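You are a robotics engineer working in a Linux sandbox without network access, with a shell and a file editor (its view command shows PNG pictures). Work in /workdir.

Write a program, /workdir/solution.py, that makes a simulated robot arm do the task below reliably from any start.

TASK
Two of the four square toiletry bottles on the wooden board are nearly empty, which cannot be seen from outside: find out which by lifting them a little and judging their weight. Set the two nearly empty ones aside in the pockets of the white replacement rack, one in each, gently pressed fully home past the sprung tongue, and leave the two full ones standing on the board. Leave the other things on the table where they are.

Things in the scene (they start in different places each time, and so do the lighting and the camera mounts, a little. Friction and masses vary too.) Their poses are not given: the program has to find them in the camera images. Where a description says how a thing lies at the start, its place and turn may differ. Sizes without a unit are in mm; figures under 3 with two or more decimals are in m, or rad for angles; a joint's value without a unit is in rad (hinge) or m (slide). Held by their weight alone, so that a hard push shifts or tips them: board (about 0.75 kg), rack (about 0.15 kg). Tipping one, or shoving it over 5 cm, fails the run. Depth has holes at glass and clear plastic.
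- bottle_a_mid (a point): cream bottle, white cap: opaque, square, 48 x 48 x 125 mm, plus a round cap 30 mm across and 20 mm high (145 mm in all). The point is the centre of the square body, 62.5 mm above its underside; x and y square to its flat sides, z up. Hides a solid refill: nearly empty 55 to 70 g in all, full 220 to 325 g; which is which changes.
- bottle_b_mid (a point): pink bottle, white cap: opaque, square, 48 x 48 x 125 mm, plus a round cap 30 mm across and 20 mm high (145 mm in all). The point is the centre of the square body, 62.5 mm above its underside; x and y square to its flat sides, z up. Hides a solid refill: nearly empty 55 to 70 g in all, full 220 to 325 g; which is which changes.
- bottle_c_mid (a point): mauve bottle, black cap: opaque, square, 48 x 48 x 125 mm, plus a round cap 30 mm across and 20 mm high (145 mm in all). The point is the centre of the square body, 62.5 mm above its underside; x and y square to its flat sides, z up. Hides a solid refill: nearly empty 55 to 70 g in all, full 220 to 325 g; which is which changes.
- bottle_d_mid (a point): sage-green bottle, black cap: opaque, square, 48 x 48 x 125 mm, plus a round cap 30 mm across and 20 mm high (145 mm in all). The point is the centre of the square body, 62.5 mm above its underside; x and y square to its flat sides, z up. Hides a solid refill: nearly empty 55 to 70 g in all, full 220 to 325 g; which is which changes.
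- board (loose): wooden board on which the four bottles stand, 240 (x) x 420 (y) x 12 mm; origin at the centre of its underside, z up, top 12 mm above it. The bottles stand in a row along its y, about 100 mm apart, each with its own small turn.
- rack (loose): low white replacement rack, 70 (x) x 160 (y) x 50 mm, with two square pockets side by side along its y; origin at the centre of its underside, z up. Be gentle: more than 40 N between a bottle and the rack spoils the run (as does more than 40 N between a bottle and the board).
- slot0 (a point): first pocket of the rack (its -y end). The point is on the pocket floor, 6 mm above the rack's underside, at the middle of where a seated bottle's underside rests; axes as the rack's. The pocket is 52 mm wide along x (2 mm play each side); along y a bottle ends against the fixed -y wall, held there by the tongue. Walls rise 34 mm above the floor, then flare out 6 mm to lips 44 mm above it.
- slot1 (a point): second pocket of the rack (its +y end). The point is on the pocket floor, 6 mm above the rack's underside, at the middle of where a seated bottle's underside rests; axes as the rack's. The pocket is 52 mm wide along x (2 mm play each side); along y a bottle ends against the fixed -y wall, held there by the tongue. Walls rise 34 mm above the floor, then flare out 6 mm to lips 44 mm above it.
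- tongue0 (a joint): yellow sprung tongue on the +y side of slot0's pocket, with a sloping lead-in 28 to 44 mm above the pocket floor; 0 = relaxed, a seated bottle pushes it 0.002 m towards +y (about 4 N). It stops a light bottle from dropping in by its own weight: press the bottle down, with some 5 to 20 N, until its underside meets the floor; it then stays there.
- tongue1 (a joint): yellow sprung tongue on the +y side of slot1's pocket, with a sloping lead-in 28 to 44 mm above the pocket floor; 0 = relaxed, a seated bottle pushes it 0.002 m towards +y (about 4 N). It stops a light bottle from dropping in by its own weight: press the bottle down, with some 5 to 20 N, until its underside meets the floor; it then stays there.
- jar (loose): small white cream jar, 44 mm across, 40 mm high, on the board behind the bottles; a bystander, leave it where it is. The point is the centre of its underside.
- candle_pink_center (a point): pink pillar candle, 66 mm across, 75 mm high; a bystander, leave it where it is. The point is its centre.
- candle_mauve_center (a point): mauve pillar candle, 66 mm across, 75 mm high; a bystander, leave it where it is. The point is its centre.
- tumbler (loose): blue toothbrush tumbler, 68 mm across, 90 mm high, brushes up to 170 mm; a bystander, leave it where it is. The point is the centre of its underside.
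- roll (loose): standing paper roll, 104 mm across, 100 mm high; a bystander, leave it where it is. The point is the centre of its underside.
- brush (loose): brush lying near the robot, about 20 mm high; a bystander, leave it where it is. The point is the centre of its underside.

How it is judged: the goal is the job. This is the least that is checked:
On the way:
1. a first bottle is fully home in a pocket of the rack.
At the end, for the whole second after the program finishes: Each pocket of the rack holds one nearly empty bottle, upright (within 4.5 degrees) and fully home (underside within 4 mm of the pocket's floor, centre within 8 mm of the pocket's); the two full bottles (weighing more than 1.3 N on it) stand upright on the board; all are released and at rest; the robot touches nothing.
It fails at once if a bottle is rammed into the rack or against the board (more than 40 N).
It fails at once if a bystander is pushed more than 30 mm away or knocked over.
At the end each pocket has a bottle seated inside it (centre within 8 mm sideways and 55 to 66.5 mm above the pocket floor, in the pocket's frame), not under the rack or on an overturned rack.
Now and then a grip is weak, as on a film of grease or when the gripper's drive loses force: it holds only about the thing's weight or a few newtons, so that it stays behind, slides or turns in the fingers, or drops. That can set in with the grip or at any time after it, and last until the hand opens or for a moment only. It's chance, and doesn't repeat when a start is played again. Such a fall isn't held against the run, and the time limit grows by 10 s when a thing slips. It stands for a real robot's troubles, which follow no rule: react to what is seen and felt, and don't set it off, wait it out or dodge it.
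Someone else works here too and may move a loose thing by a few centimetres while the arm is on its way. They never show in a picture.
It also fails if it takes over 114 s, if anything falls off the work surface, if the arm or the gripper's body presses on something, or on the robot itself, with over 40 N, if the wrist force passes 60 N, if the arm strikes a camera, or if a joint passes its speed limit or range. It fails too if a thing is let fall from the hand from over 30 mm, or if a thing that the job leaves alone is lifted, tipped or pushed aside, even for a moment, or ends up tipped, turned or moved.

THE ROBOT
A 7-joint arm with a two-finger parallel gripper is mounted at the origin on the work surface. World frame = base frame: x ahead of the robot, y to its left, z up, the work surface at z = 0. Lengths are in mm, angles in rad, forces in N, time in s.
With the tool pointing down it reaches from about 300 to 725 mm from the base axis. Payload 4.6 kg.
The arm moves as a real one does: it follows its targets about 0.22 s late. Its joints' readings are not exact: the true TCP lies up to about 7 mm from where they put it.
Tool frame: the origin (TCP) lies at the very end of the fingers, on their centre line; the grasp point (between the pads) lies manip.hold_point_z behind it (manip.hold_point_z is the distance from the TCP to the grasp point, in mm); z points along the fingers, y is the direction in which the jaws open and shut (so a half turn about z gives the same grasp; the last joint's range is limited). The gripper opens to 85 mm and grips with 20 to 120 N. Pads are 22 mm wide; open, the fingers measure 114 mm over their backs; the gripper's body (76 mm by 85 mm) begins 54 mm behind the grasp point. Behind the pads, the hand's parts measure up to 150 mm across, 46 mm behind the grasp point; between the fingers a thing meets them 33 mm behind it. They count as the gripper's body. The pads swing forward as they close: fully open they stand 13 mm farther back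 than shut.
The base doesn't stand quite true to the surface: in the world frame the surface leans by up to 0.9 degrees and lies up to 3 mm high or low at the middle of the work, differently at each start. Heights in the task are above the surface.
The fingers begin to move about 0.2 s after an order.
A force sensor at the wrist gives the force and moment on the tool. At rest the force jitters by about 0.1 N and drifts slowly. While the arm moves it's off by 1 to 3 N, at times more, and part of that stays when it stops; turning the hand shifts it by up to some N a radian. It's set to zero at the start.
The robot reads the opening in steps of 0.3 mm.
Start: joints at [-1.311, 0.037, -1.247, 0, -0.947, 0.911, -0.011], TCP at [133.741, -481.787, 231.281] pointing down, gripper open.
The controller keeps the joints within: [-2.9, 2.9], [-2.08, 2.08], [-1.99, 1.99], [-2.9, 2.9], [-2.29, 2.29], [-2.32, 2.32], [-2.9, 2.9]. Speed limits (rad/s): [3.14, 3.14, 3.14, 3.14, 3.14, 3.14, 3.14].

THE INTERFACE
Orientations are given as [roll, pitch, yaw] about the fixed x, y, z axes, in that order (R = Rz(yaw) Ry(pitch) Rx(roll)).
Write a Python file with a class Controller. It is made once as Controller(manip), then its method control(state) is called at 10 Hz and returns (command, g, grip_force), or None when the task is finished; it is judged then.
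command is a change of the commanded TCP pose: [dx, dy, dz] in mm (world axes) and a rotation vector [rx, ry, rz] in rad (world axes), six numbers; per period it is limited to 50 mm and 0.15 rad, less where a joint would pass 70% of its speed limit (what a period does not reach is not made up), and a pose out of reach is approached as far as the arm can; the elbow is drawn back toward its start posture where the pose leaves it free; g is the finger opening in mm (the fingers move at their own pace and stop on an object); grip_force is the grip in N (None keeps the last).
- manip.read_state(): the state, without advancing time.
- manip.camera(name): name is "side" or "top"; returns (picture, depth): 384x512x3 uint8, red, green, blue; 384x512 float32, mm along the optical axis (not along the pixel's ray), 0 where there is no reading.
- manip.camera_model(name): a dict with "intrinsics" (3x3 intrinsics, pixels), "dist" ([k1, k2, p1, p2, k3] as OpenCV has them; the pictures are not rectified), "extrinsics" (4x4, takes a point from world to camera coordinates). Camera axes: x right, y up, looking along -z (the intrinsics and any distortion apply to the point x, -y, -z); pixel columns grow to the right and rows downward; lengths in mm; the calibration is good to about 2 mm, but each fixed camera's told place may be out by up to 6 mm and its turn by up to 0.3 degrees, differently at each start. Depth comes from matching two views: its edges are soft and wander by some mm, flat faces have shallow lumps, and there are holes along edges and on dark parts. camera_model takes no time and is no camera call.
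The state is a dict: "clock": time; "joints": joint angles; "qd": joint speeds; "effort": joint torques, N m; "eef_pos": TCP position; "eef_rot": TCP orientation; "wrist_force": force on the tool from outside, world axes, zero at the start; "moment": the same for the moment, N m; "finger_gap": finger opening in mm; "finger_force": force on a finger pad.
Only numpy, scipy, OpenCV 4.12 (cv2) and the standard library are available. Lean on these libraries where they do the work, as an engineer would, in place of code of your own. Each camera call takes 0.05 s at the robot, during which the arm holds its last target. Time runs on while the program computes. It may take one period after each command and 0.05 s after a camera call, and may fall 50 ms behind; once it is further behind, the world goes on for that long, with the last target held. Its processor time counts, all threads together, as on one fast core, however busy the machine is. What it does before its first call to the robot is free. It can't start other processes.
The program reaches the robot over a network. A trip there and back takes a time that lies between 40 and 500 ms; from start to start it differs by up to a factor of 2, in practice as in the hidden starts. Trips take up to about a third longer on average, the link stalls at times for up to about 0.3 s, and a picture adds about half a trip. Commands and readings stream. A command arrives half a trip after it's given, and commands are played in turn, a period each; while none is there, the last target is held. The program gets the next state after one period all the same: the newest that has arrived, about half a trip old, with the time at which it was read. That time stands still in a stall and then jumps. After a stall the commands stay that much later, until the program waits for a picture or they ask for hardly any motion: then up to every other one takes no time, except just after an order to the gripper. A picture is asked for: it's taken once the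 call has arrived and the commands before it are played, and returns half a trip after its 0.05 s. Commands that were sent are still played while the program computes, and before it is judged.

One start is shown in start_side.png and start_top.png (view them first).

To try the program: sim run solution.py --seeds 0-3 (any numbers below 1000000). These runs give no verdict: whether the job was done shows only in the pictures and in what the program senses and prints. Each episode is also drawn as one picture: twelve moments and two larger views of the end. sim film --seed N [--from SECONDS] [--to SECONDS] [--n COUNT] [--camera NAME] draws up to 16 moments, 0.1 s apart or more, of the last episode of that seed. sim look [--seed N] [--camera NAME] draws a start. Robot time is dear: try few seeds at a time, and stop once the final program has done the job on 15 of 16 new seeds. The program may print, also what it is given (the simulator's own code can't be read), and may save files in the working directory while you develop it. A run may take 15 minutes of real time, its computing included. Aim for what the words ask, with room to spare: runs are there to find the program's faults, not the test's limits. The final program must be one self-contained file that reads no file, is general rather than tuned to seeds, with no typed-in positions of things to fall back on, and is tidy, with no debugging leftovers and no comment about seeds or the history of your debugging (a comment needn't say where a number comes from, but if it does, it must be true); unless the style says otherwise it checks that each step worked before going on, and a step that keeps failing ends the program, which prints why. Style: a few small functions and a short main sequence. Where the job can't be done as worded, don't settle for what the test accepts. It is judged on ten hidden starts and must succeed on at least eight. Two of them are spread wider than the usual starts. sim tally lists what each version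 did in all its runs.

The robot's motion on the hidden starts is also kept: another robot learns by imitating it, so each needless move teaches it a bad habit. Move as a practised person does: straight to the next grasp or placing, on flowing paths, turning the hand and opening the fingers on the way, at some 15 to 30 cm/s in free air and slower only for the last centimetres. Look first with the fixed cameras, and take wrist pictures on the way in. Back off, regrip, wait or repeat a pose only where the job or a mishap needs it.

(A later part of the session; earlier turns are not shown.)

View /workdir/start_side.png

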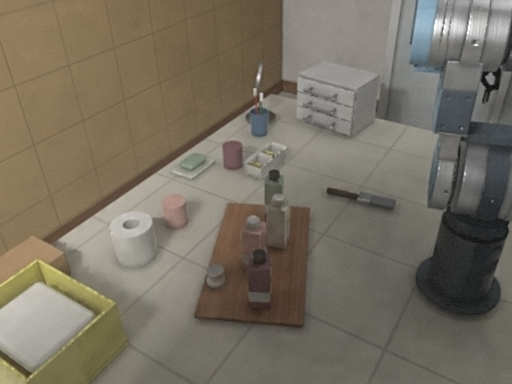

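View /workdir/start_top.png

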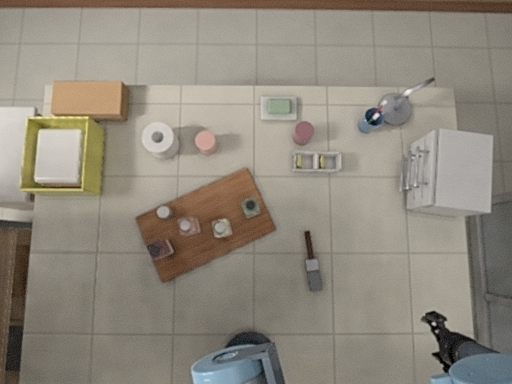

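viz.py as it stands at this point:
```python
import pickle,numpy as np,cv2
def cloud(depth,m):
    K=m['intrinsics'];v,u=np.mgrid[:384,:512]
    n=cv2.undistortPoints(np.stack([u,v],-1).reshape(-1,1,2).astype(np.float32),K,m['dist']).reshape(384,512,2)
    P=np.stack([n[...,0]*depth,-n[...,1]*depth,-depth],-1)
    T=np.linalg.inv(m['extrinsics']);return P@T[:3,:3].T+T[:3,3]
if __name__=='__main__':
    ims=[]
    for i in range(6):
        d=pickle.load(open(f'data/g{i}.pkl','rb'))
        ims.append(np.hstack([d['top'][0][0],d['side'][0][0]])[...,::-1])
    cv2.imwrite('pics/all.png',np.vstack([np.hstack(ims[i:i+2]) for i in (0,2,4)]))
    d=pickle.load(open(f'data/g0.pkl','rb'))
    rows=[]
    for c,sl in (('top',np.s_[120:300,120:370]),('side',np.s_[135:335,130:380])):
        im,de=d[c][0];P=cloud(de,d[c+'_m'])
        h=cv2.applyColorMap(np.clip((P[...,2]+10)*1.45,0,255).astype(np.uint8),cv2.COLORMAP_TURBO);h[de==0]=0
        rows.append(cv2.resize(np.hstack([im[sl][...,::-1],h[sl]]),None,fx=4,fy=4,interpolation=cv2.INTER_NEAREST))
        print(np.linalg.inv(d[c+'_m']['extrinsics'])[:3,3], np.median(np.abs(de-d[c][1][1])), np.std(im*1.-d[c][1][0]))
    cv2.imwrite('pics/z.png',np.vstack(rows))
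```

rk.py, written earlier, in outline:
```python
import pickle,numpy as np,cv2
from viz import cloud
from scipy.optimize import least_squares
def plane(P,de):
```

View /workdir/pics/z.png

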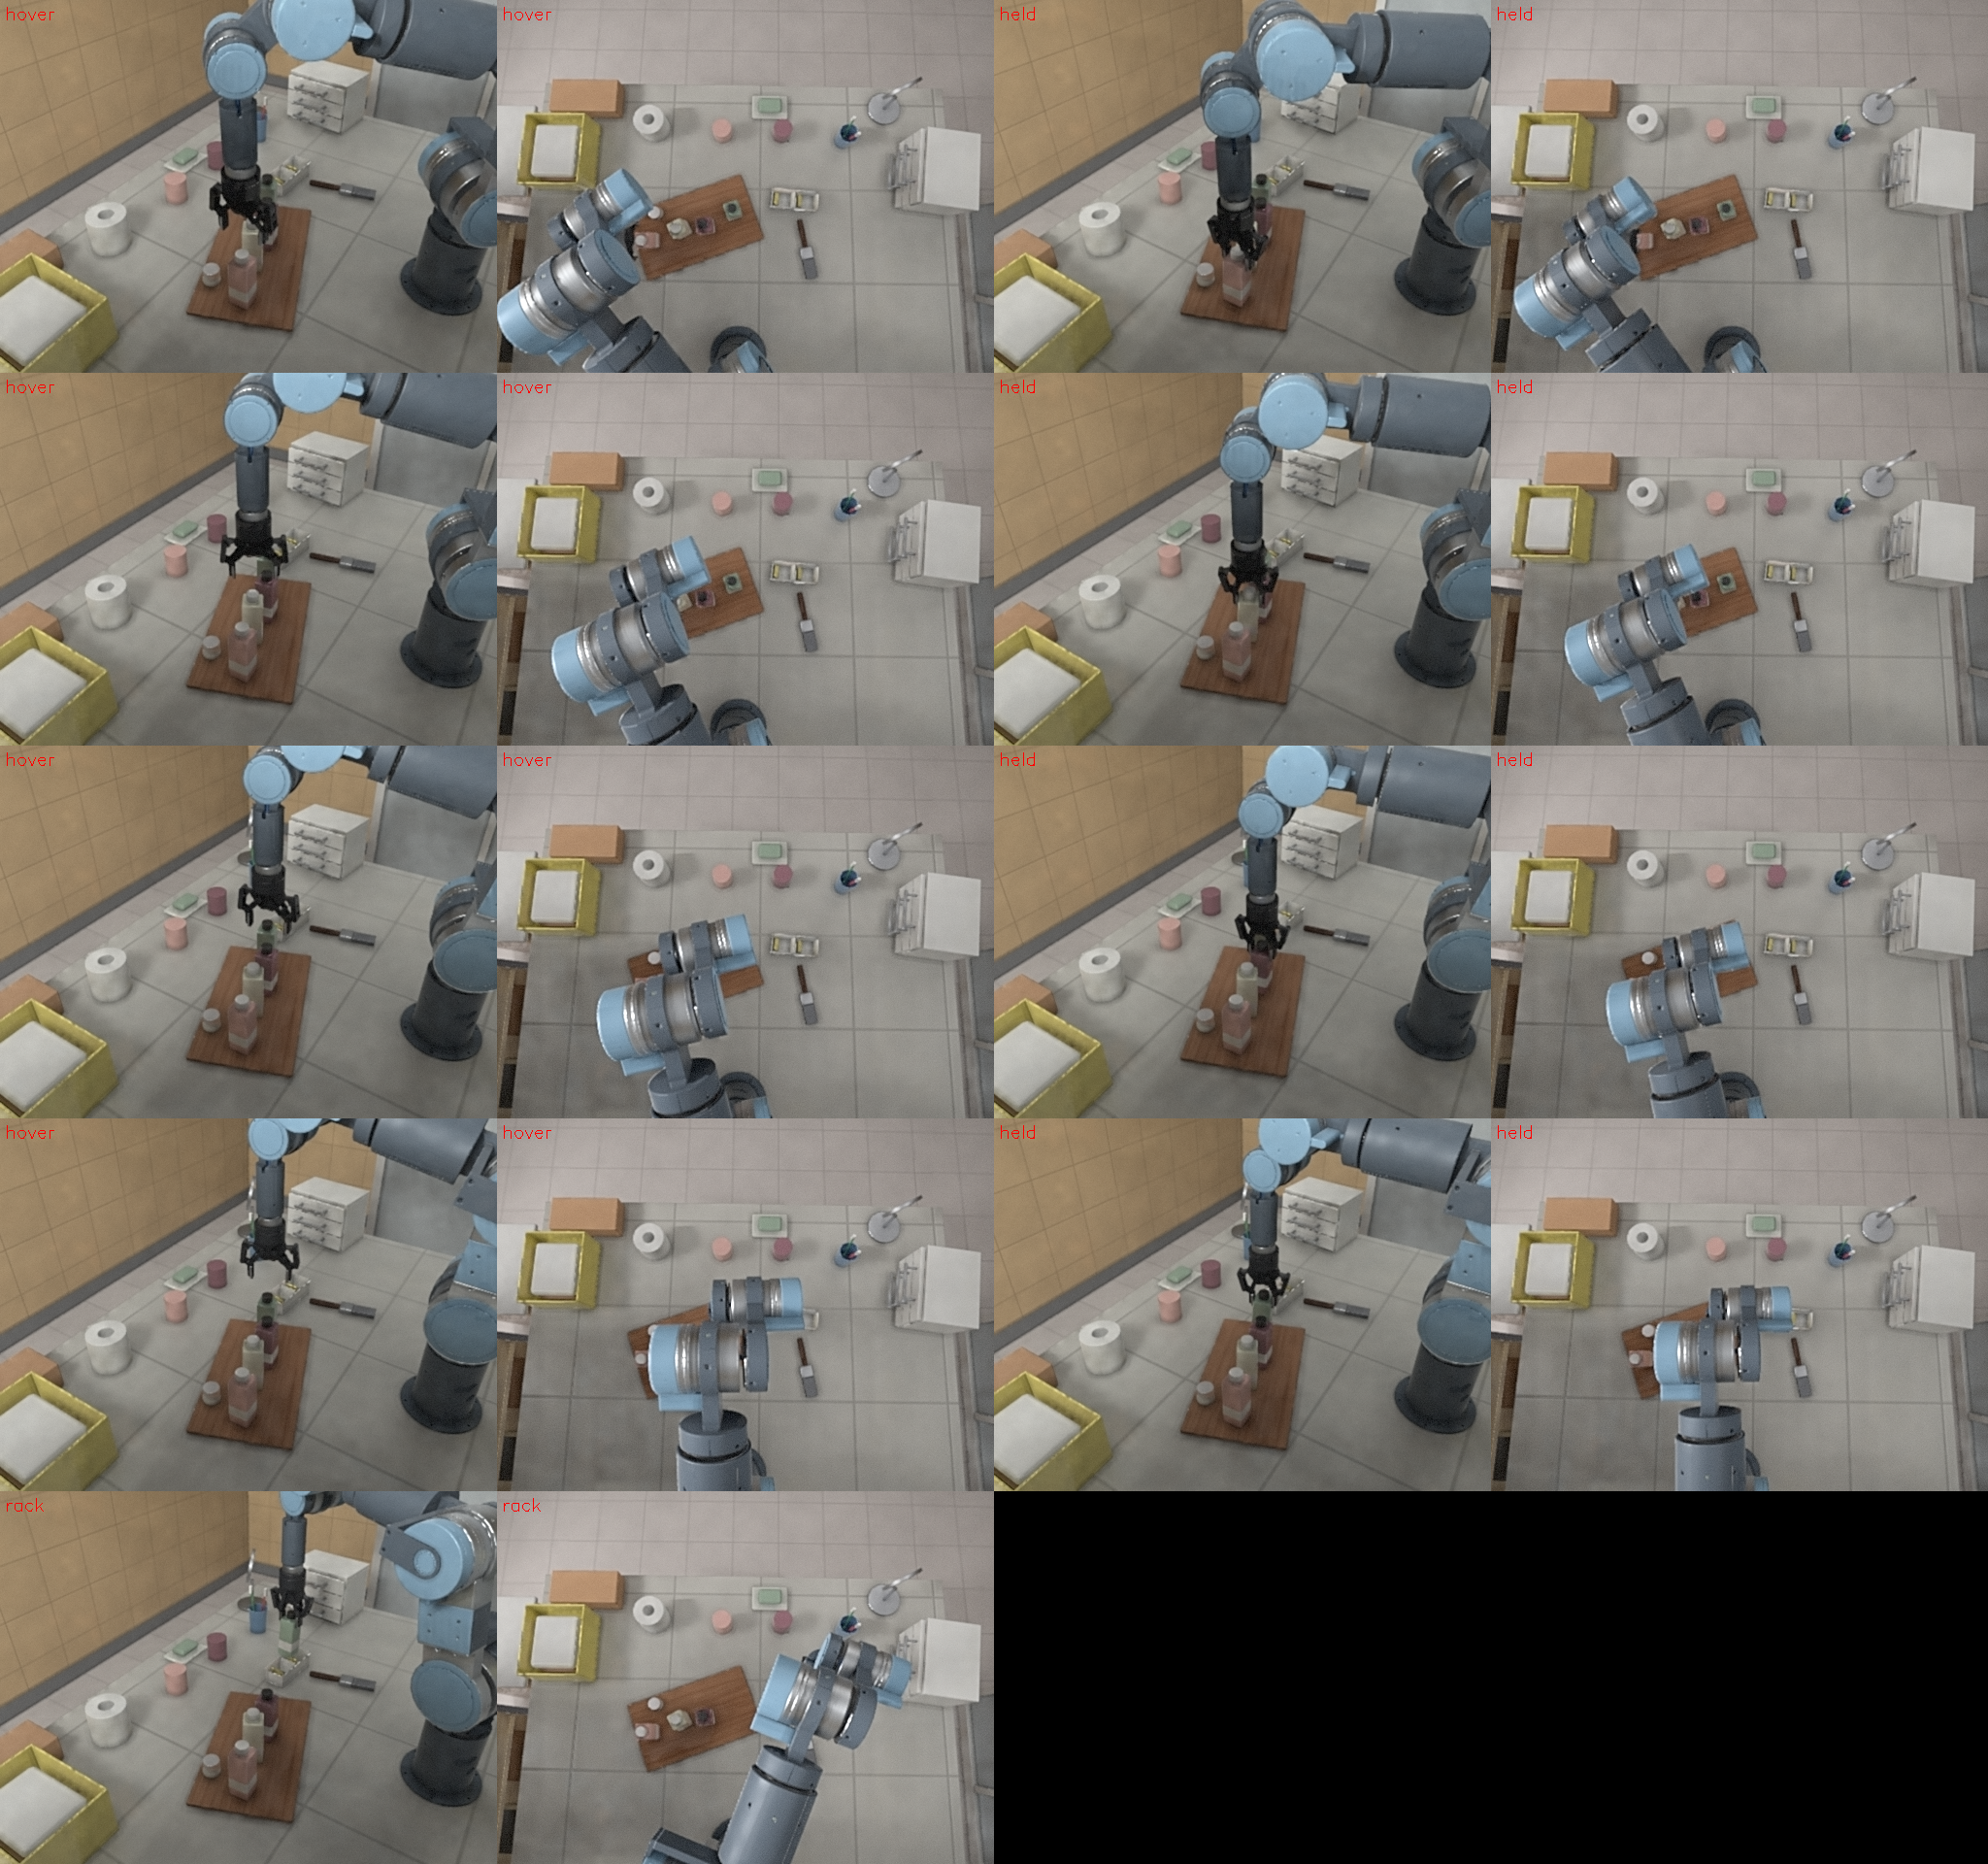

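```bash
cd /workdir; cat > hand.py <<'E'
import pickle,sys,numpy as np,cv2
from viz import cloud
from scipy.spatial.transform import Rotation as Rot
np.set_printoptions(precision=2,suppress=True,linewidth=200)
d=pickle.load(open('data/e0.pkl','rb'))
rows=[];crops=[]
for tag,c,(im,de),st in d['pics'][2:]:
    if c!='side':continue
    print(tag,st['joints'],st['eef_rot'])
    P=cloud(de,d['models'][c]);R=Rot.from_euler('xyz',st['eef_rot']).as_matrix()
    q=(P-st['eef_pos'])@R;k=(de>0)&(abs(q[...,0])<60)&(abs(q[...,1])<90)&(q[...,2]>-340)&(q[...,2]<110)
    o=np.full((900,720,3),255,np.uint8)
    for g in range(-340,110,20): cv2.line(o,(0,2*(g+340)),(720,2*(g+340)),(200,200,255) if g%100==0 else (235,235,235))
    for x in(120,480): cv2.line(o,(x,0),(x,900),(200,200,255))
    for p,col in zip(q[k],im[k]):
        col=tuple(int(v) for v in col[::-1])
        cv2.circle(o,(int(120+2*p[0]),int(2*(p[2]+340))),2,col,-1);cv2.circle(o,(int(480+2*p[1]),int(2*(p[2]+340))),2,col,-1)
    rows.append(o)
cv2.imwrite('pics/z.png',np.vstack([np.hstack([rows[i] for i in r]) for r in((0,2,6),(1,7,8))]))
E
python3 hand.py
```

View /workdir/pics/z.png

```text
hover [ 0.66 -0.05 -1.39  0.   -0.98  0.82  2.22] [ 3.14  0.   -1.56]
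held [ 0.66 -0.04 -1.53 -0.   -0.95  0.7   2.22] [-3.14 -0.   -1.56]
hover [ 0.44 -0.12 -1.45  0.   -1.02  0.8   1.47] [ 3.14  0.   -1.03]
held [ 0.43 -0.12 -1.6  -0.   -0.98  0.68  1.47] [ 3.14 -0.   -1.03]
hover [ 0.25 -0.17 -1.49 -0.   -1.04  0.78  1.68] [ 3.14 -0.   -1.44]
held [ 0.25 -0.17 -1.64 -0.   -1.01  0.66  1.68] [ 3.14 -0.   -1.44]
hover [ 0.04 -0.07 -1.41  0.   -0.99  0.82  1.27] [ 3.14  0.   -1.24]
held [ 0.04 -0.06 -1.55 -0.   -0.96  0.69  1.27] [ 3.14 -0.   -1.24]
rack [-0.35  0.18 -1.22 -0.   -0.86  0.88  1.3 ] [-3.14 -0.   -1.66]
```

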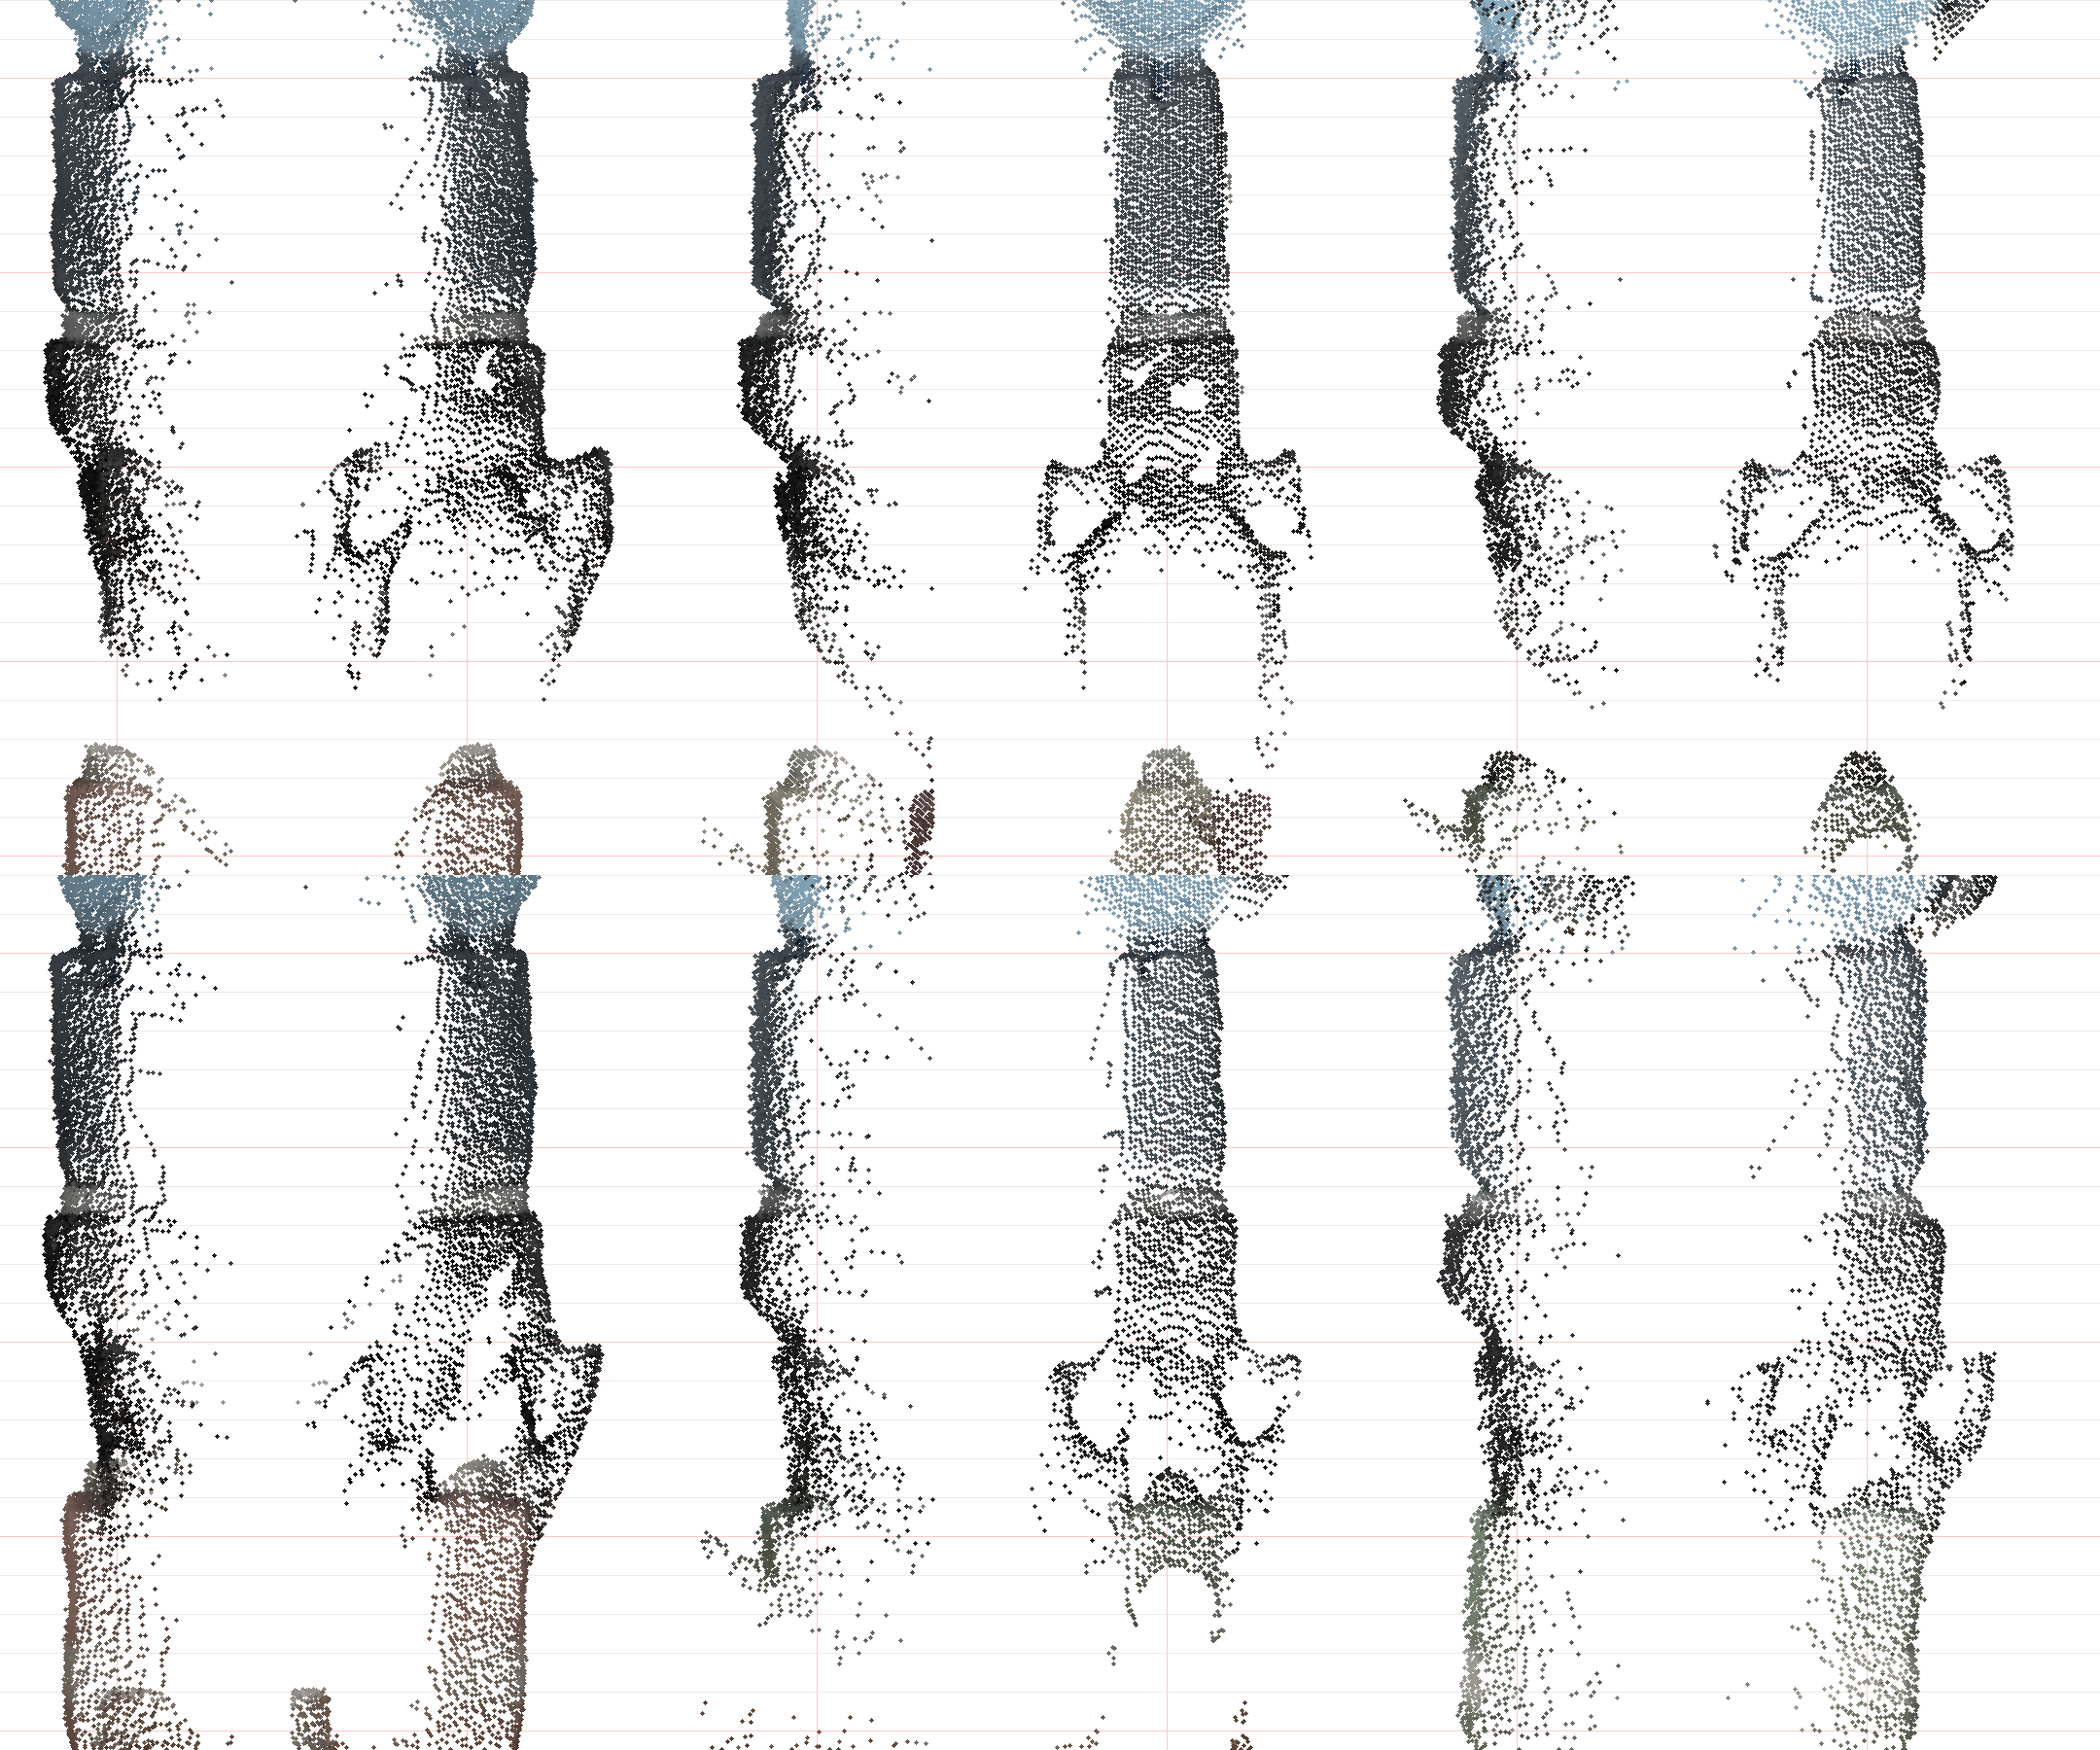

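```bash
cd /workdir; cat > t.py <<'E'
import pickle,numpy as np,cv2
from viz import cloud
from rk import *
np.set_printoptions(precision=0,suppress=True,linewidth=250)
d=pickle.load(open('data/e0.pkl','rb'))
im,de=d['pics'][2][2]
for r in (120,130,140,150): print(de[r,222:270])
im,de=d['pics'][0][2]
for r in (270,275,280): print(de[r,228:270])
print(de[250:320,248])
crops=[]
for i in range(6):
    g=pickle.load(open(f'data/g{i}.pkl','rb'))
    im,de=g['side'][0];P=cloud(de,g['side_m']);pl=plane(P,de);h=P[...,2]-P[...,:2]@pl[:2]-pl[2]
    c=[(624,-206),(511,-190),(590,-243),(442,-316),(521,-309),(618,-151)][i]
    u,v=proj(np.array([*c,30.]),g['side_m']).astype(int);sl=np.s_[v-30:v+30,u-35:u+35]
    hh=cv2.applyColorMap(np.clip(h*4,0,255).astype(np.uint8),cv2.COLORMAP_TURBO);hh[de==0]=0
    crops.append(np.vstack([cv2.resize(im[sl][...,::-1],None,fx=5,fy=5,interpolation=2),cv2.resize(hh[sl],None,fx=5,fy=5,interpolation=0)]))
cv2.imwrite('pics/z.png',np.hstack(crops))
E
python3 t.py
```

View /workdir/pics/z.png

```text
[3449.    0.    0.    0.    0.    0.  790.  759.  756.  754.  751.  749.  748.  748.  746.  746.  744.  743.  742.  742.  743.  745.  747.  753.  752.  749.  748.  744.  746.  746.  746.  748.  747.  751.  750.  752.  753.  755.  757.  767.  799.
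    0.    0.    0.    0.    0. 1641. 1637.]
[1760. 1754. 1748. 1728.    0.    0.    0.  801.  773.  766.  761.  760.  760.  759.  754.  753.  754.  756.  753.  752.  752.  753.  753.  752.  751.  753.  754.  755.  754.    0.  756.  757.  757.  760.  759.  762.  763.  765.  765.  771.  793.
    0.    0.    0.    0. 1568. 1601. 1607.]
[1691. 1696. 1688. 1687. 1672.    0.    0.    0.    0.    0.  782.  775.  772.  770.  768.  770.  766.  766.  766.  766.  764.  766.  765.  766.  767.  762.  765.  764.  766.  768.  767.  766.  768.  766.  769.  768.  772.  771.  773.  775.  775.
  780.  789.  820.    0.    0.    0. 1606.]
[1482. 1488. 1483. 1477. 1470.    0. 1251. 1034.    0.  811.  790.  788.  782.  783.  780.  779.  777.  777.  777.  776.  775.  774.  774.  775.  773.  775.  773.  771.  775.  777.  778.  778.  778.  778.  780.  778.  783.  784.  786.  787.  789.
  798.  836.    0.    0.    0.    0. 1613.]
[1145. 1142. 1144. 1143. 1141. 1142. 1128.    0.    0. 1006.  983.  973.  971.  968.  968.  963.  963.  965.  965.  957.  960.  960.  958.  960.  959.  965.  962.  963.  967.  965.  964.  970.  971.  973.  972.  982. 1000.    0. 1065. 1083. 1095.
 1096.]
[1116. 1122. 1131. 1126. 1128. 1126. 1099.    0. 1003.  981.  969.  965.  962.  965.  964.  963.  961.  962.  961.  959.  962.  960.  954.  958.  957.  952.  955.  958.  957.  961.  962.  965.  973.  977.  985.  995. 1022. 1054. 1087. 1097. 1103.
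 1110.]
[1106. 1110. 1116. 1118. 1111. 1092.    0. 1015.  989.  980.  979.  972.  970.  971.  968.  967.  964.  965.  962.  962.  962.  956.  957.  954.  954.  954.  956.  957.  961.  968.  973.  979.  984.  987.  999. 1019. 1050. 1080. 1102. 1112. 1111.
 1113.]
[1168. 1177. 1182. 1176. 1163.    0.    0. 1011.  985.  969.  969.  965.  961.  956.  958.  953.    0.  952.  960.  959.  960.  961.  958.  960.  961.  962.  958.  955.  957.  959.  962.  963.  965.  967.  968.  972.  974.  975.  979.  980.  979.
  982.  982.  989.  984.  986.  987.  990.  993.  988.  994.  995.  998. 1000. 1004. 1003. 1008. 1006. 1010. 1011. 1016. 1016. 1016. 1016. 1019. 1022. 1025. 1024. 1023. 1021.]
```

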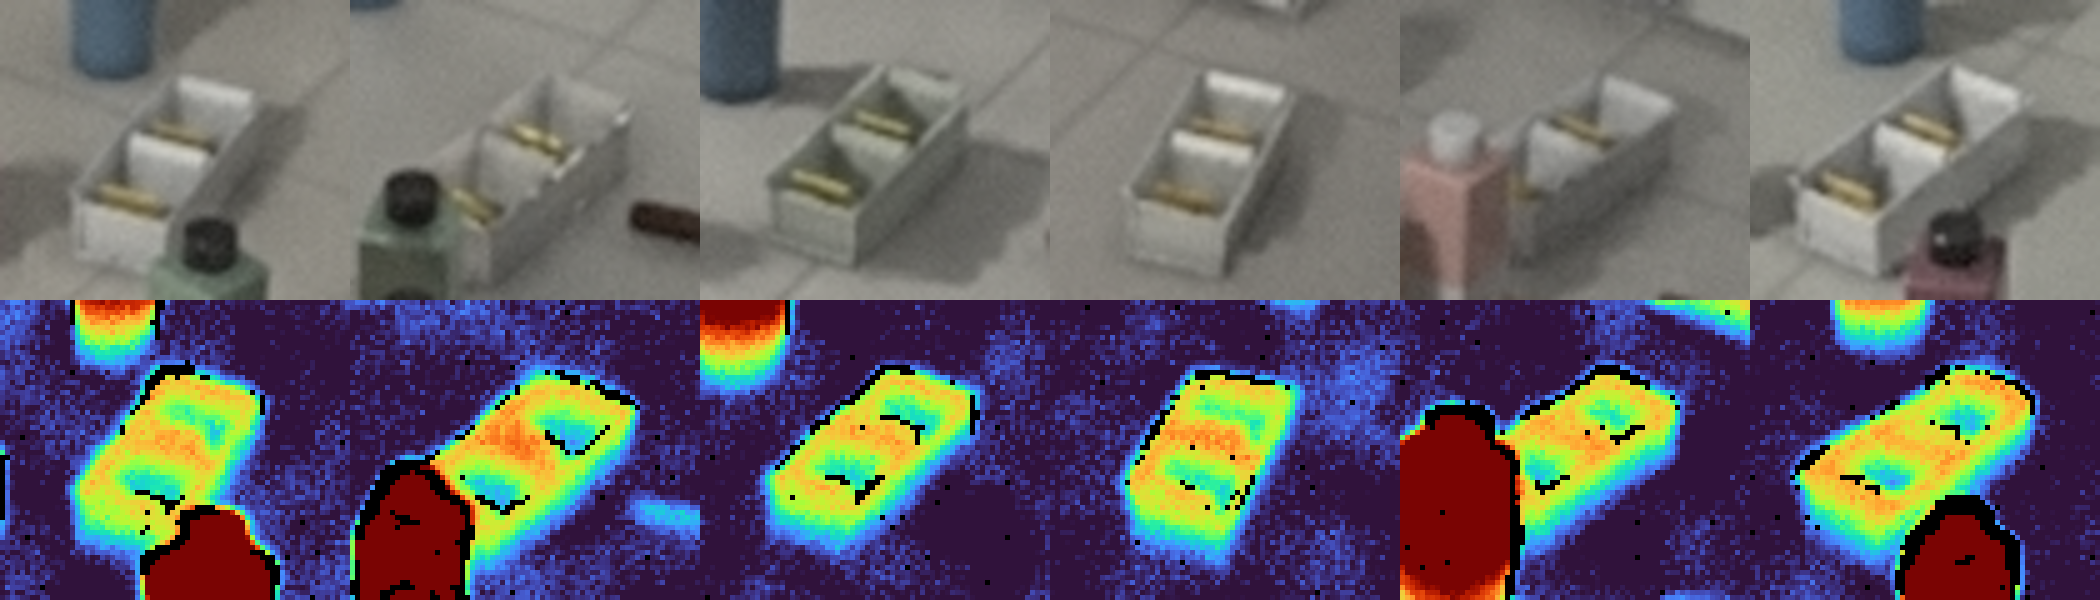

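```bash
cd /workdir; cat > vis.py <<'E'
import cv2
import numpy as np
from scipy.spatial.transform import Rotation as Rot

UP = np.array([0.0, 0.0, 1.0])
BOTTLE = [(-24, 24, -24, 24, 0, 125), (15, 125, 145)]
WRIST = [(30, -302, -190), (28, -190, -164), (37.5, -164, -125)]
def rack_parts(p=80,w0=26,w1=32,l0=28,l1=35,e0=-30,e1=-34,t0=23,t1=31,b0=41,b1=45,hb=44,mid=41,hl=42):
    s=p/2;y0=-s+e1;y1=s+b1
    P=[(-w1,w1,y0+3,y1,0,6),(-w1,w1,s+b0,s+b1,0,hb),(-w1,w1,-s+mid,s-24,0,hl)]
    for g in(-1,1):
        P+=[(*sorted((g*w0,g*w1)),y0+3,y1,0,hl),(*sorted((g*l0,g*l1)),y0,y1,hl,50),(-20,20,g*s+t0,g*s+t1,6,48),(-l1,l1,g*s+e1,g*s-27,hl,50)]
    P+=[(-w1,w1,-s+e0,-s-24,0,hl)]
    return P
def pose(x=0.0, y=0.0, z=0.0, yaw=0.0, pitch=0.0, roll=0.0):
    T = np.eye(4)
    T[:3, :3] = Rot.from_euler("xyz", [roll, pitch, yaw]).as_matrix()
    T[:3, 3] = x, y, z
    return T
def apply(T, p): return np.asarray(p) @ T[:3, :3].T + T[:3, 3]
def yaw_of(T): return np.arctan2(T[1,0],T[0,0])
inv=np.linalg.inv
class Camera:
    def __init__(s,model):
        v,u=np.mgrid[:384,:512].astype(np.float32)
        s.K,s.dist=model['intrinsics'],model['dist']
        n=cv2.undistortPoints(np.dstack([u,v]).reshape(-1,1,2),s.K,s.dist).reshape(384,512,2)
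        s.local=np.dstack([n,np.ones((384,512))])
        s.place(inv(model['extrinsics'])@np.diag([1,-1,-1,1]))
    def place(s,T):
        s.T=T;s.eye=T[:3,3];s.rays=(s.local@T[:3,:3].T).astype(np.float32)
    def points(s): return s.eye+s.rays*s.depth[...,None]
    def level(s):
        q=s.points()[::3,::3].reshape(-1,3)
        q=q[(q[:,0]>200)&(q[:,0]<760)&(abs(q[:,1])<480)&(abs(q[:,2])<30)]
        A=np.c_[q[:,:2],np.ones(len(q))];c=np.array([0,0,np.median(q[:,2])])
        for t in (10,6,5,4,4,4,4,4):
            k=abs(A@c-q[:,2])<t;c=np.linalg.lstsq(A[k],q[k,2],rcond=None)[0]
        L=pose(z=c[2],pitch=-c[0],roll=c[1]);s.place(inv(L)@s.T);return L
    def window(s,parts,T,pad=6):
        b=np.array([p if len(p)==6 else (-p[0],p[0],-p[0],p[0],*p[1:]) for p in parts]);lo,hi=b[:,::2].min(0),b[:,1::2].max(0)
        c=apply(inv(s.T)@T,[(x,y,z) for x in(lo[0],hi[0]) for y in(lo[1],hi[1]) for z in(lo[2],hi[2])])
        uv=cv2.projectPoints(c,np.zeros(3),np.zeros(3),s.K,s.dist)[0][:,0]
        a=np.clip(uv.min(0)-pad,0,[510,382]).astype(int);b=np.maximum(uv.max(0)+pad,a+2).astype(int)
        return np.s_[a[1]:b[1],a[0]:b[0]]
def render(parts,T,eye,rays):
    o=apply(inv(T),eye).astype(np.float32);d=np.moveaxis(rays@T[:3,:3].astype(np.float32),-1,0).copy();d[d==0]=1e-9;r=1/d
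    out=np.full(rays.shape[:2],np.inf,np.float32)
    for p in parts:
        if len(p)==6: spans=[((p[2*i]-o[i])*r[i],(p[2*i+1]-o[i])*r[i]) for i in range(3)]
        else:
            a=d[0]**2+d[1]**2;m=-(o[0]*d[0]+o[1]*d[1])/a
            h2=(p[0]**2-(o[0]+m*d[0])**2-(o[1]+m*d[1])**2)/a;h=np.sqrt(np.maximum(h2,0))
            spans=[(m-h,m+h),((p[1]-o[2])*r[2],(p[2]-o[2])*r[2])]
        near=np.max([np.minimum(*s) for s in spans],0);far=np.min([np.maximum(*s) for s in spans],0)
        out=np.where(near<far,np.minimum(out,near),out)
    return out
STEP=np.array([1.5,1.5,1.5,.04,.02,.02])
SIG=1.2
def fit(cams,parts,T,free,others=(),floor=0,pivot=0,iters=8,dbg=None):
    V=[]
    for c in cams:
        w=c.window(parts,T);rays=c.rays[w];seen=c.depth[w]
        back=cv2.dilate(seen,np.ones((9,9))) if floor is None else ((floor-c.eye[2])/rays[...,2]).astype(np.float32)
        for p,U in others: back=np.minimum(back,render(p,U,c.eye,rays))
        V.append((c.eye,rays,seen,back))
    def images(T): return [cv2.GaussianBlur(np.minimum(render(parts,T,e,r),b),(0,0),SIG) for e,r,s,b in V]
    flat=lambda L:np.concatenate([a.ravel() for a in L])
    seen=flat([v[2] for v in V])
    def moved(T,x):
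        q=np.zeros(6);q[free]=x*STEP[free];return T@pose(z=pivot)@pose(*q)@pose(z=-pivot)
    for it in range(iters):
        im=images(T);pred=flat(im)
        sig=3+.6*flat([np.hypot(*np.gradient(a)) for a in im])
        r=(seen-pred)/sig
        J=np.array([flat(images(moved(T,e)))-flat(images(moved(T,-e))) for e in np.eye(len(free))]).T/(2*sig[:,None])
        w=(seen>0)/(1+(r/(4 if it<3 else 2))**2)
        x=np.linalg.solve(J.T@(J*w[:,None])+np.eye(len(free)),J.T@(w*r))
        T=moved(T,np.clip(1.3*x,-4,4))
        if it>=3 and abs(x).max()<.1:break
    on=(pred<flat([v[3] for v in V])-8)&(seen>0)
    if dbg is not None: dbg.append((r,seen>0,V,im))
    return T,np.mean(abs(r[on])<2),np.mean(r[on]>2)
def fmt(T): 
    e=np.degrees(Rot.from_matrix(T[:3,:3]).as_euler('xyz'));return '(%.1f %.1f %.1f | %.1f %.1f %.1f)'%(*T[:3,3],*e)
E
cat > t.py <<'E'
import pickle,time,vis
from vis import *
from scipy.optimize import least_squares
np.set_printoptions(precision=1,suppress=True,linewidth=250)
RK=[(624,-211,8),(511,-195,-4),(590,-248,1),(442,-321,7),(521,-314,-8),(618,-156,-4)]
S=[]
for i in range(6):
  g=pickle.load(open(f'data/g{i}.pkl','rb'))
  for j in range(2):
    C={}
    for c in('top','side'):
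        C[c]=Camera(g[c+'_m']);C[c].depth=g[c][j][1];C[c].level()
    P=C['top'].points();ok=(P[...,2]>115)&(P[...,2]<170)&(P[...,0]>300)&(P[...,0]<720)&(P[...,1]>-130)&(P[...,1]<420)
    n,l,st,_=cv2.connectedComponentsWithStats(ok.astype(np.uint8))
    B=[cv2.minAreaRect(P[l==k][:,:2].astype(np.float32)) for k in range(1,n) if 150<st[k,4]<550]
    B=[pose(*b[0],12,np.radians((b[2]+45)%90-45)) for b in B];D=[]
    for k,b in enumerate(B):
        t0=time.time();o=[(BOTTLE,x) for x in B if x is not b]
        a,qa,_=fit([C['top']],BOTTLE,b,[0,1,2,3],o,12);s,qs,_=fit([C['side']],BOTTLE,a,[0,1,2,3],o,12);B[k]=a
        D.append(s[:3,3]-a[:3,3]);print(i,j,'%.0f'%np.degrees(yaw_of(b)),fmt(a),fmt(s),D[-1],'%.2f %.2f %.2f'%(qa,qs,time.time()-t0))
    t0=time.time();o=[(BOTTLE,x) for x in B]
    a,qa,_=fit([C['top']],rack_parts(),pose(*RK[i][:2],0,np.radians(RK[i][2])),[0,1,3],o);s,qs,_=fit([C['side']],rack_parts(),a,[0,1,3],o)
    print('   rack',fmt(a),fmt(s),s[:3,3]-a[:3,3]-np.mean(D,0),'%.2f %.2f %.2f'%(qa,qs,time.time()-t0))
    if j==0:S.append((C,a,s,o))
pickle.dump(S,open('data/S.pkl','wb'))
E
OMP_NUM_THREADS=1 python3 t.py
python3 - <<'E'
import pickle,numpy as np
d=pickle.load(open('/workdir/data/e0.pkl','rb'))
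L=d['log']
for i,(t,st,*_) in enumerate(L):
    if t=='release' and L[i-1][0]!=t: print([ (round(l[1]['wrist_force'][2],1),round(l[1]['finger_gap'],1)) for l in L[i-2:i+7]].__repr__().replace('np.float64',''))
    if t=='lower' and L[i-1][0]!=t: print([(k,np.mean([l[1]['wrist_force'][2] for l in L[i-n-4:i-n]]).round(2)) for k,n in (('held',0),('open',31))])
E
```

```text
0 0 1 (499.9 314.9 12.4 | 0.0 0.0 3.9) (502.4 312.4 8.6 | 0.0 0.0 6.9) [ 2.4 -2.5 -3.8] 0.99 0.97 0.02
0 0 -15 (471.0 13.1 12.3 | 0.0 0.0 -14.7) (472.9 14.7 12.2 | 0.0 0.0 -5.8) [ 1.9  1.5 -0. ] 1.00 0.99 0.02
0 0 -11 (464.2 213.5 12.4 | 0.0 0.0 -12.3) (466.2 214.2 10.2 | 0.0 0.0 -14.0) [ 2.1  0.7 -2.2] 1.00 1.00 0.02
0 0 -18 (454.1 112.5 13.8 | 0.0 0.0 -18.8) (454.3 112.1 9.8 | 0.0 0.0 -18.2) [ 0.2 -0.4 -3.9] 1.00 0.96 0.02
   rack (622.2 -202.9 0.0 | 0.0 0.0 8.6) (625.1 -201.4 0.0 | 0.0 0.0 12.3) [1.2 1.7 2.5] 0.98 0.89 0.03
0 1 -1 (500.2 313.7 13.5 | 0.0 0.0 4.8) (500.8 312.9 10.3 | 0.0 0.0 7.5) [ 0.6 -0.8 -3.3] 1.00 0.96 0.02
0 1 -16 (470.7 13.2 12.7 | 0.0 0.0 -16.2) (472.1 15.8 11.1 | 0.0 0.0 -4.3) [ 1.4  2.7 -1.5] 1.00 0.94 0.03
0 1 -10 (465.6 213.6 12.2 | 0.0 0.0 -10.0) (466.1 214.3 9.9 | 0.0 0.0 -13.6) [ 0.5  0.7 -2.2] 1.00 0.99 0.02
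0 1 -20 (454.5 113.8 13.4 | 0.0 0.0 -16.8) (453.0 112.4 10.6 | 0.0 0.0 -15.7) [-1.5 -1.4 -2.8] 1.00 0.99 0.02
   rack (622.7 -202.5 0.0 | 0.0 0.0 8.8) (624.6 -201.3 0.0 | 0.0 0.0 12.4) [1.8 0.9 2.5] 0.96 0.83 0.03
1 0 20 (467.1 24.8 11.5 | 0.0 0.0 18.7) (467.2 23.4 11.1 | 0.0 0.0 19.8) [ 0.1 -1.4 -0.4] 1.00 0.98 0.04
1 0 1 (417.9 113.6 12.2 | 0.0 0.0 7.9) (417.2 111.5 10.5 | 0.0 0.0 11.4) [-0.6 -2.  -1.8] 1.00 0.97 0.04
1 0 27 (405.4 196.9 11.9 | 0.0 0.0 34.3) (404.0 194.9 11.3 | 0.0 0.0 28.2) [-1.4 -2.1 -0.6] 1.00 0.93 0.04
1 0 6 (368.2 298.0 11.1 | 0.0 0.0 4.5) (365.8 297.6 11.5 | 0.0 0.0 2.1) [-2.4 -0.4  0.4] 0.99 0.98 0.02
   rack (510.1 -188.0 0.0 | 0.0 0.0 -5.0) (513.1 -188.4 0.0 | 0.0 0.0 -4.2) [4.  1.1 0.6] 0.96 0.90 0.03
1 1 19 (467.1 24.2 10.8 | 0.0 0.0 15.4) (466.8 22.8 11.2 | 0.0 0.0 21.8) [-0.3 -1.4  0.5] 1.00 0.94 0.03
1 1 5 (418.4 113.8 11.7 | 0.0 0.0 8.2) (416.4 110.5 9.5 | 0.0 0.0 9.5) [-2.  -3.3 -2.2] 1.00 0.98 0.01
1 1 36 (405.2 196.6 11.0 | 0.0 0.0 32.2) (405.1 194.9 11.2 | 0.0 0.0 29.0) [-0.1 -1.8  0.2] 1.00 0.97 0.03
1 1 1 (368.0 298.8 9.8 | 0.0 0.0 2.8) (366.6 297.4 10.7 | 0.0 0.0 4.0) [-1.4 -1.4  0.9] 1.00 0.98 0.03
   rack (510.9 -187.9 0.0 | 0.0 0.0 -5.5) (511.6 -188.9 0.0 | 0.0 0.0 -4.6) [1.6 1.  0.2] 0.95 0.91 0.03
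2 0 30 (680.2 66.3 11.4 | 0.0 0.0 28.6) (680.4 58.6 10.2 | 0.0 0.0 25.6) [ 0.2 -7.6 -1.2] 1.00 0.89 0.02
2 0 17 (658.1 151.5 13.8 | 0.0 0.0 15.5) (657.5 145.7 5.4 | 0.0 0.0 22.1) [-0.6 -5.9 -8.4] 1.00 0.85 0.02
2 0 2 (610.6 252.9 11.4 | 0.0 0.0 4.1) (611.7 246.2 9.4 | 0.0 0.0 4.3) [ 1.1 -6.7 -1.9] 1.00 0.85 0.03
2 0 1 (583.7 335.6 12.4 | 0.0 0.0 2.1) (583.9 325.4 10.0 | 0.0 0.0 3.5) [  0.2 -10.2  -2.4] 1.00 0.93 0.03
   rack (592.5 -240.1 0.0 | 0.0 0.0 0.5) (594.3 -246.0 0.0 | 0.0 0.0 0.8) [1.7 1.6 3.5] 0.93 0.83 0.04
2 1 28 (679.9 66.3 12.0 | 0.0 0.0 29.4) (680.3 60.4 8.9 | 0.0 0.0 28.9) [ 0.4 -5.9 -3.2] 0.98 0.88 0.03
2 1 15 (657.5 151.8 13.5 | 0.0 0.0 15.3) (657.7 145.2 7.2 | 0.0 0.0 21.5) [ 0.2 -6.5 -6.3] 1.00 0.85 0.04
2 1 5 (610.6 253.8 13.0 | 0.0 0.0 3.5) (612.8 245.7 9.7 | 0.0 0.0 6.3) [ 2.2 -8.1 -3.4] 1.00 0.89 0.04
2 1 3 (584.3 335.6 10.4 | 0.0 0.0 5.2) (583.7 326.1 8.4 | 0.0 0.0 3.1) [-0.6 -9.5 -2. ] 1.00 0.93 0.03
   rack (592.5 -240.0 0.0 | 0.0 0.0 0.8) (593.8 -246.3 0.0 | 0.0 0.0 2.1) [0.7 1.3 3.7] 0.92 0.86 0.03
3 0 9 (598.6 132.1 12.3 | 0.0 0.0 8.1) (603.3 137.7 9.8 | 0.0 0.0 14.7) [ 4.7  5.6 -2.5] 1.00 0.93 0.02
3 0 19 (591.0 32.6 11.6 | 0.0 0.0 20.8) (593.8 35.9 11.4 | 0.0 0.0 27.9) [ 2.7  3.3 -0.2] 1.00 0.96 0.02
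3 0 -1 (548.5 230.7 13.0 | 0.0 0.0 2.3) (553.4 235.1 10.7 | 0.0 0.0 15.4) [ 4.8  4.4 -2.3] 1.00 0.95 0.02
3 0 32 (510.6 325.5 10.4 | 0.0 0.0 33.6) (514.0 328.6 13.1 | 0.0 0.0 35.1) [3.4 3.1 2.7] 1.00 0.96 0.02
   rack (446.1 -312.7 0.0 | 0.0 0.0 9.0) (451.9 -310.8 0.0 | 0.0 0.0 9.8) [ 1.9 -2.2  0.6] 0.98 0.92 0.03
3 1 4 (597.6 133.5 13.1 | 0.0 0.0 9.9) (603.3 136.7 9.4 | 0.0 0.0 12.9) [ 5.7  3.2 -3.7] 1.00 0.93 0.02
3 1 19 (590.2 32.0 12.2 | 0.0 0.0 18.7) (595.8 35.3 11.1 | 0.0 0.0 21.4) [ 5.6  3.3 -1.2] 1.00 0.96 0.02
3 1 1 (548.0 231.2 12.8 | 0.0 0.0 3.0) (554.1 234.8 9.9 | 0.0 0.0 15.3) [ 6.1  3.6 -2.9] 0.96 0.95 0.02
3 1 36 (510.6 325.9 9.8 | 0.0 0.0 34.8) (513.9 328.7 13.2 | 0.0 0.0 38.0) [3.3 2.8 3.4] 0.99 0.98 0.02
   rack (446.0 -312.2 0.0 | 0.0 0.0 8.9) (451.0 -311.7 0.0 | 0.0 0.0 9.2) [-0.1 -2.7  1.1] 0.97 0.92 0.03
4 0 -4 (559.1 194.3 12.6 | 0.0 0.0 -3.9) (562.0 191.8 9.6 | 0.0 0.0 -4.0) [ 2.9 -2.5 -3. ] 1.00 0.96 0.02
4 0 -12 (530.4 -9.6 10.8 | 0.0 0.0 -13.0) (533.5 -14.0 9.8 | 0.0 0.0 -21.8) [ 3.1 -4.4 -1. ] 0.99 0.92 0.03
4 0 -11 (515.8 97.8 11.9 | 0.0 0.0 -9.1) (519.2 92.6 8.0 | 0.0 0.0 -13.9) [ 3.4 -5.1 -3.9] 0.99 0.91 0.02
4 0 -2 (504.6 -111.5 8.7 | 0.0 0.0 -4.6) (505.1 -112.1 11.6 | 0.0 0.0 -11.3) [ 0.5 -0.6  2.9] 1.00 0.96 0.02
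   rack (521.2 -304.1 0.0 | 0.0 0.0 -8.7) (527.0 -309.9 0.0 | 0.0 0.0 -8.8) [ 3.3 -2.7  1.3] 0.94 0.91 0.04
4 1 -4 (558.4 194.8 11.0 | 0.0 0.0 -8.4) (562.7 192.1 8.8 | 0.0 0.0 -2.5) [ 4.3 -2.7 -2.2] 1.00 0.97 0.02
4 1 -15 (530.4 -10.9 11.2 | 0.0 0.0 -15.8) (534.2 -14.4 8.0 | 0.0 0.0 -26.8) [ 3.8 -3.5 -3.2] 1.00 0.92 0.03
4 1 -12 (516.1 97.2 12.1 | 0.0 0.0 -11.4) (519.4 92.7 9.2 | 0.0 0.0 -15.7) [ 3.3 -4.5 -2.8] 0.99 0.94 0.03
4 1 -10 (504.2 -110.3 10.7 | 0.0 0.0 -8.1) (505.7 -112.3 11.5 | 0.0 0.0 -7.5) [ 1.4 -1.9  0.9] 1.00 0.98 0.02
   rack (519.8 -303.9 0.0 | 0.0 0.0 -8.7) (527.2 -309.4 0.0 | 0.0 0.0 -9.0) [ 4.2 -2.3  1.8] 0.93 0.83 0.04
5 0 19 (474.2 51.1 12.7 | 0.0 0.0 17.9) (476.6 52.3 11.1 | 0.0 0.0 23.4) [ 2.4  1.2 -1.5] 1.00 0.98 0.03
5 0 -9 (464.7 263.2 11.5 | 0.0 0.0 -9.5) (466.3 264.7 10.7 | 0.0 0.0 -12.5) [ 1.6  1.5 -0.9] 0.99 0.99 0.02
5 0 7 (455.9 163.1 11.7 | 0.0 0.0 2.0) (458.6 162.2 9.9 | 0.0 0.0 0.6) [ 2.7 -0.9 -1.9] 1.00 0.96 0.02
5 0 -8 (447.7 352.0 7.5 | 0.0 0.0 -8.6) (451.0 353.6 8.9 | 0.0 0.0 -6.7) [3.3 1.6 1.5] 0.99 0.95 0.02
   rack (618.4 -150.9 0.0 | 0.0 0.0 -5.1) (621.4 -152.7 0.0 | 0.0 0.0 -4.1) [ 0.4 -2.6  0.7] 0.95 0.90 0.03
5 1 19 (473.9 49.9 11.3 | 0.0 0.0 20.1) (477.3 51.3 10.6 | 0.0 0.0 22.3) [ 3.5  1.3 -0.7] 1.00 0.98 0.03
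5 1 -4 (465.8 264.2 9.7 | 0.0 0.0 -3.2) (467.5 263.6 11.9 | 0.0 0.0 -3.0) [ 1.7 -0.6  2.2] 0.99 0.97 0.02
5 1 -1 (456.5 161.4 12.0 | 0.0 0.0 -0.6) (459.4 162.6 10.9 | 0.0 0.0 5.1) [ 2.9  1.1 -1.1] 1.00 0.96 0.02
5 1 -13 (448.0 352.3 6.9 | 0.0 0.0 -7.9) (450.6 354.7 11.1 | 0.0 0.0 -6.3) [2.6 2.4 4.1] 0.99 0.96 0.02
   rack (617.9 -151.1 0.0 | 0.0 0.0 -5.9) (622.9 -153.1 0.0 | 0.0 0.0 -5.2) [ 2.3 -3.1 -1.1] 0.97 0.90 0.04
[('held', np.float64(-3.37)), ('open', np.float64(0.18))]
[((25.9), 47.0), ((26.3), 47.0), ((26.6), 47.0), ((26.8), 47.0), ((26.9), 47.0), ((27.2), 47.0), ((-0.7), 48.6), ((0.1), 62.7), ((-0.2), 76.6)]
[('held', np.float64(-2.77)), ('open', np.float64(0.2))]
[((26.5), 47.0), ((26.9), 47.0), ((27.3), 47.0), ((27.4), 47.0), ((27.6), 47.0), ((28.0), 47.0), ((-0.1), 49.4), ((-0.1), 63.8), ((-0.0), 76.4)]
[('held', np.float64(-0.69)), ('open', np.float64(0.15))]
[((30.0), 47.0), ((30.3), 47.0), ((30.5), 47.0), ((30.8), 47.0), ((30.7), 47.0), ((31.0), 47.0), ((0.6), 49.4), ((-0.2), 62.5), ((0.1), 77.4)]
[('held', np.float64(-0.19)), ('open', np.float64(-0.86))]
[((28.5), 47.0), ((29.2), 47.0), ((29.8), 47.0), ((-0.5), 46.7), ((9.6), 46.7), ((9.3), 46.7), ((9.3), 46.7), ((0.3), 59.8), ((0.2), 74.0)]
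```

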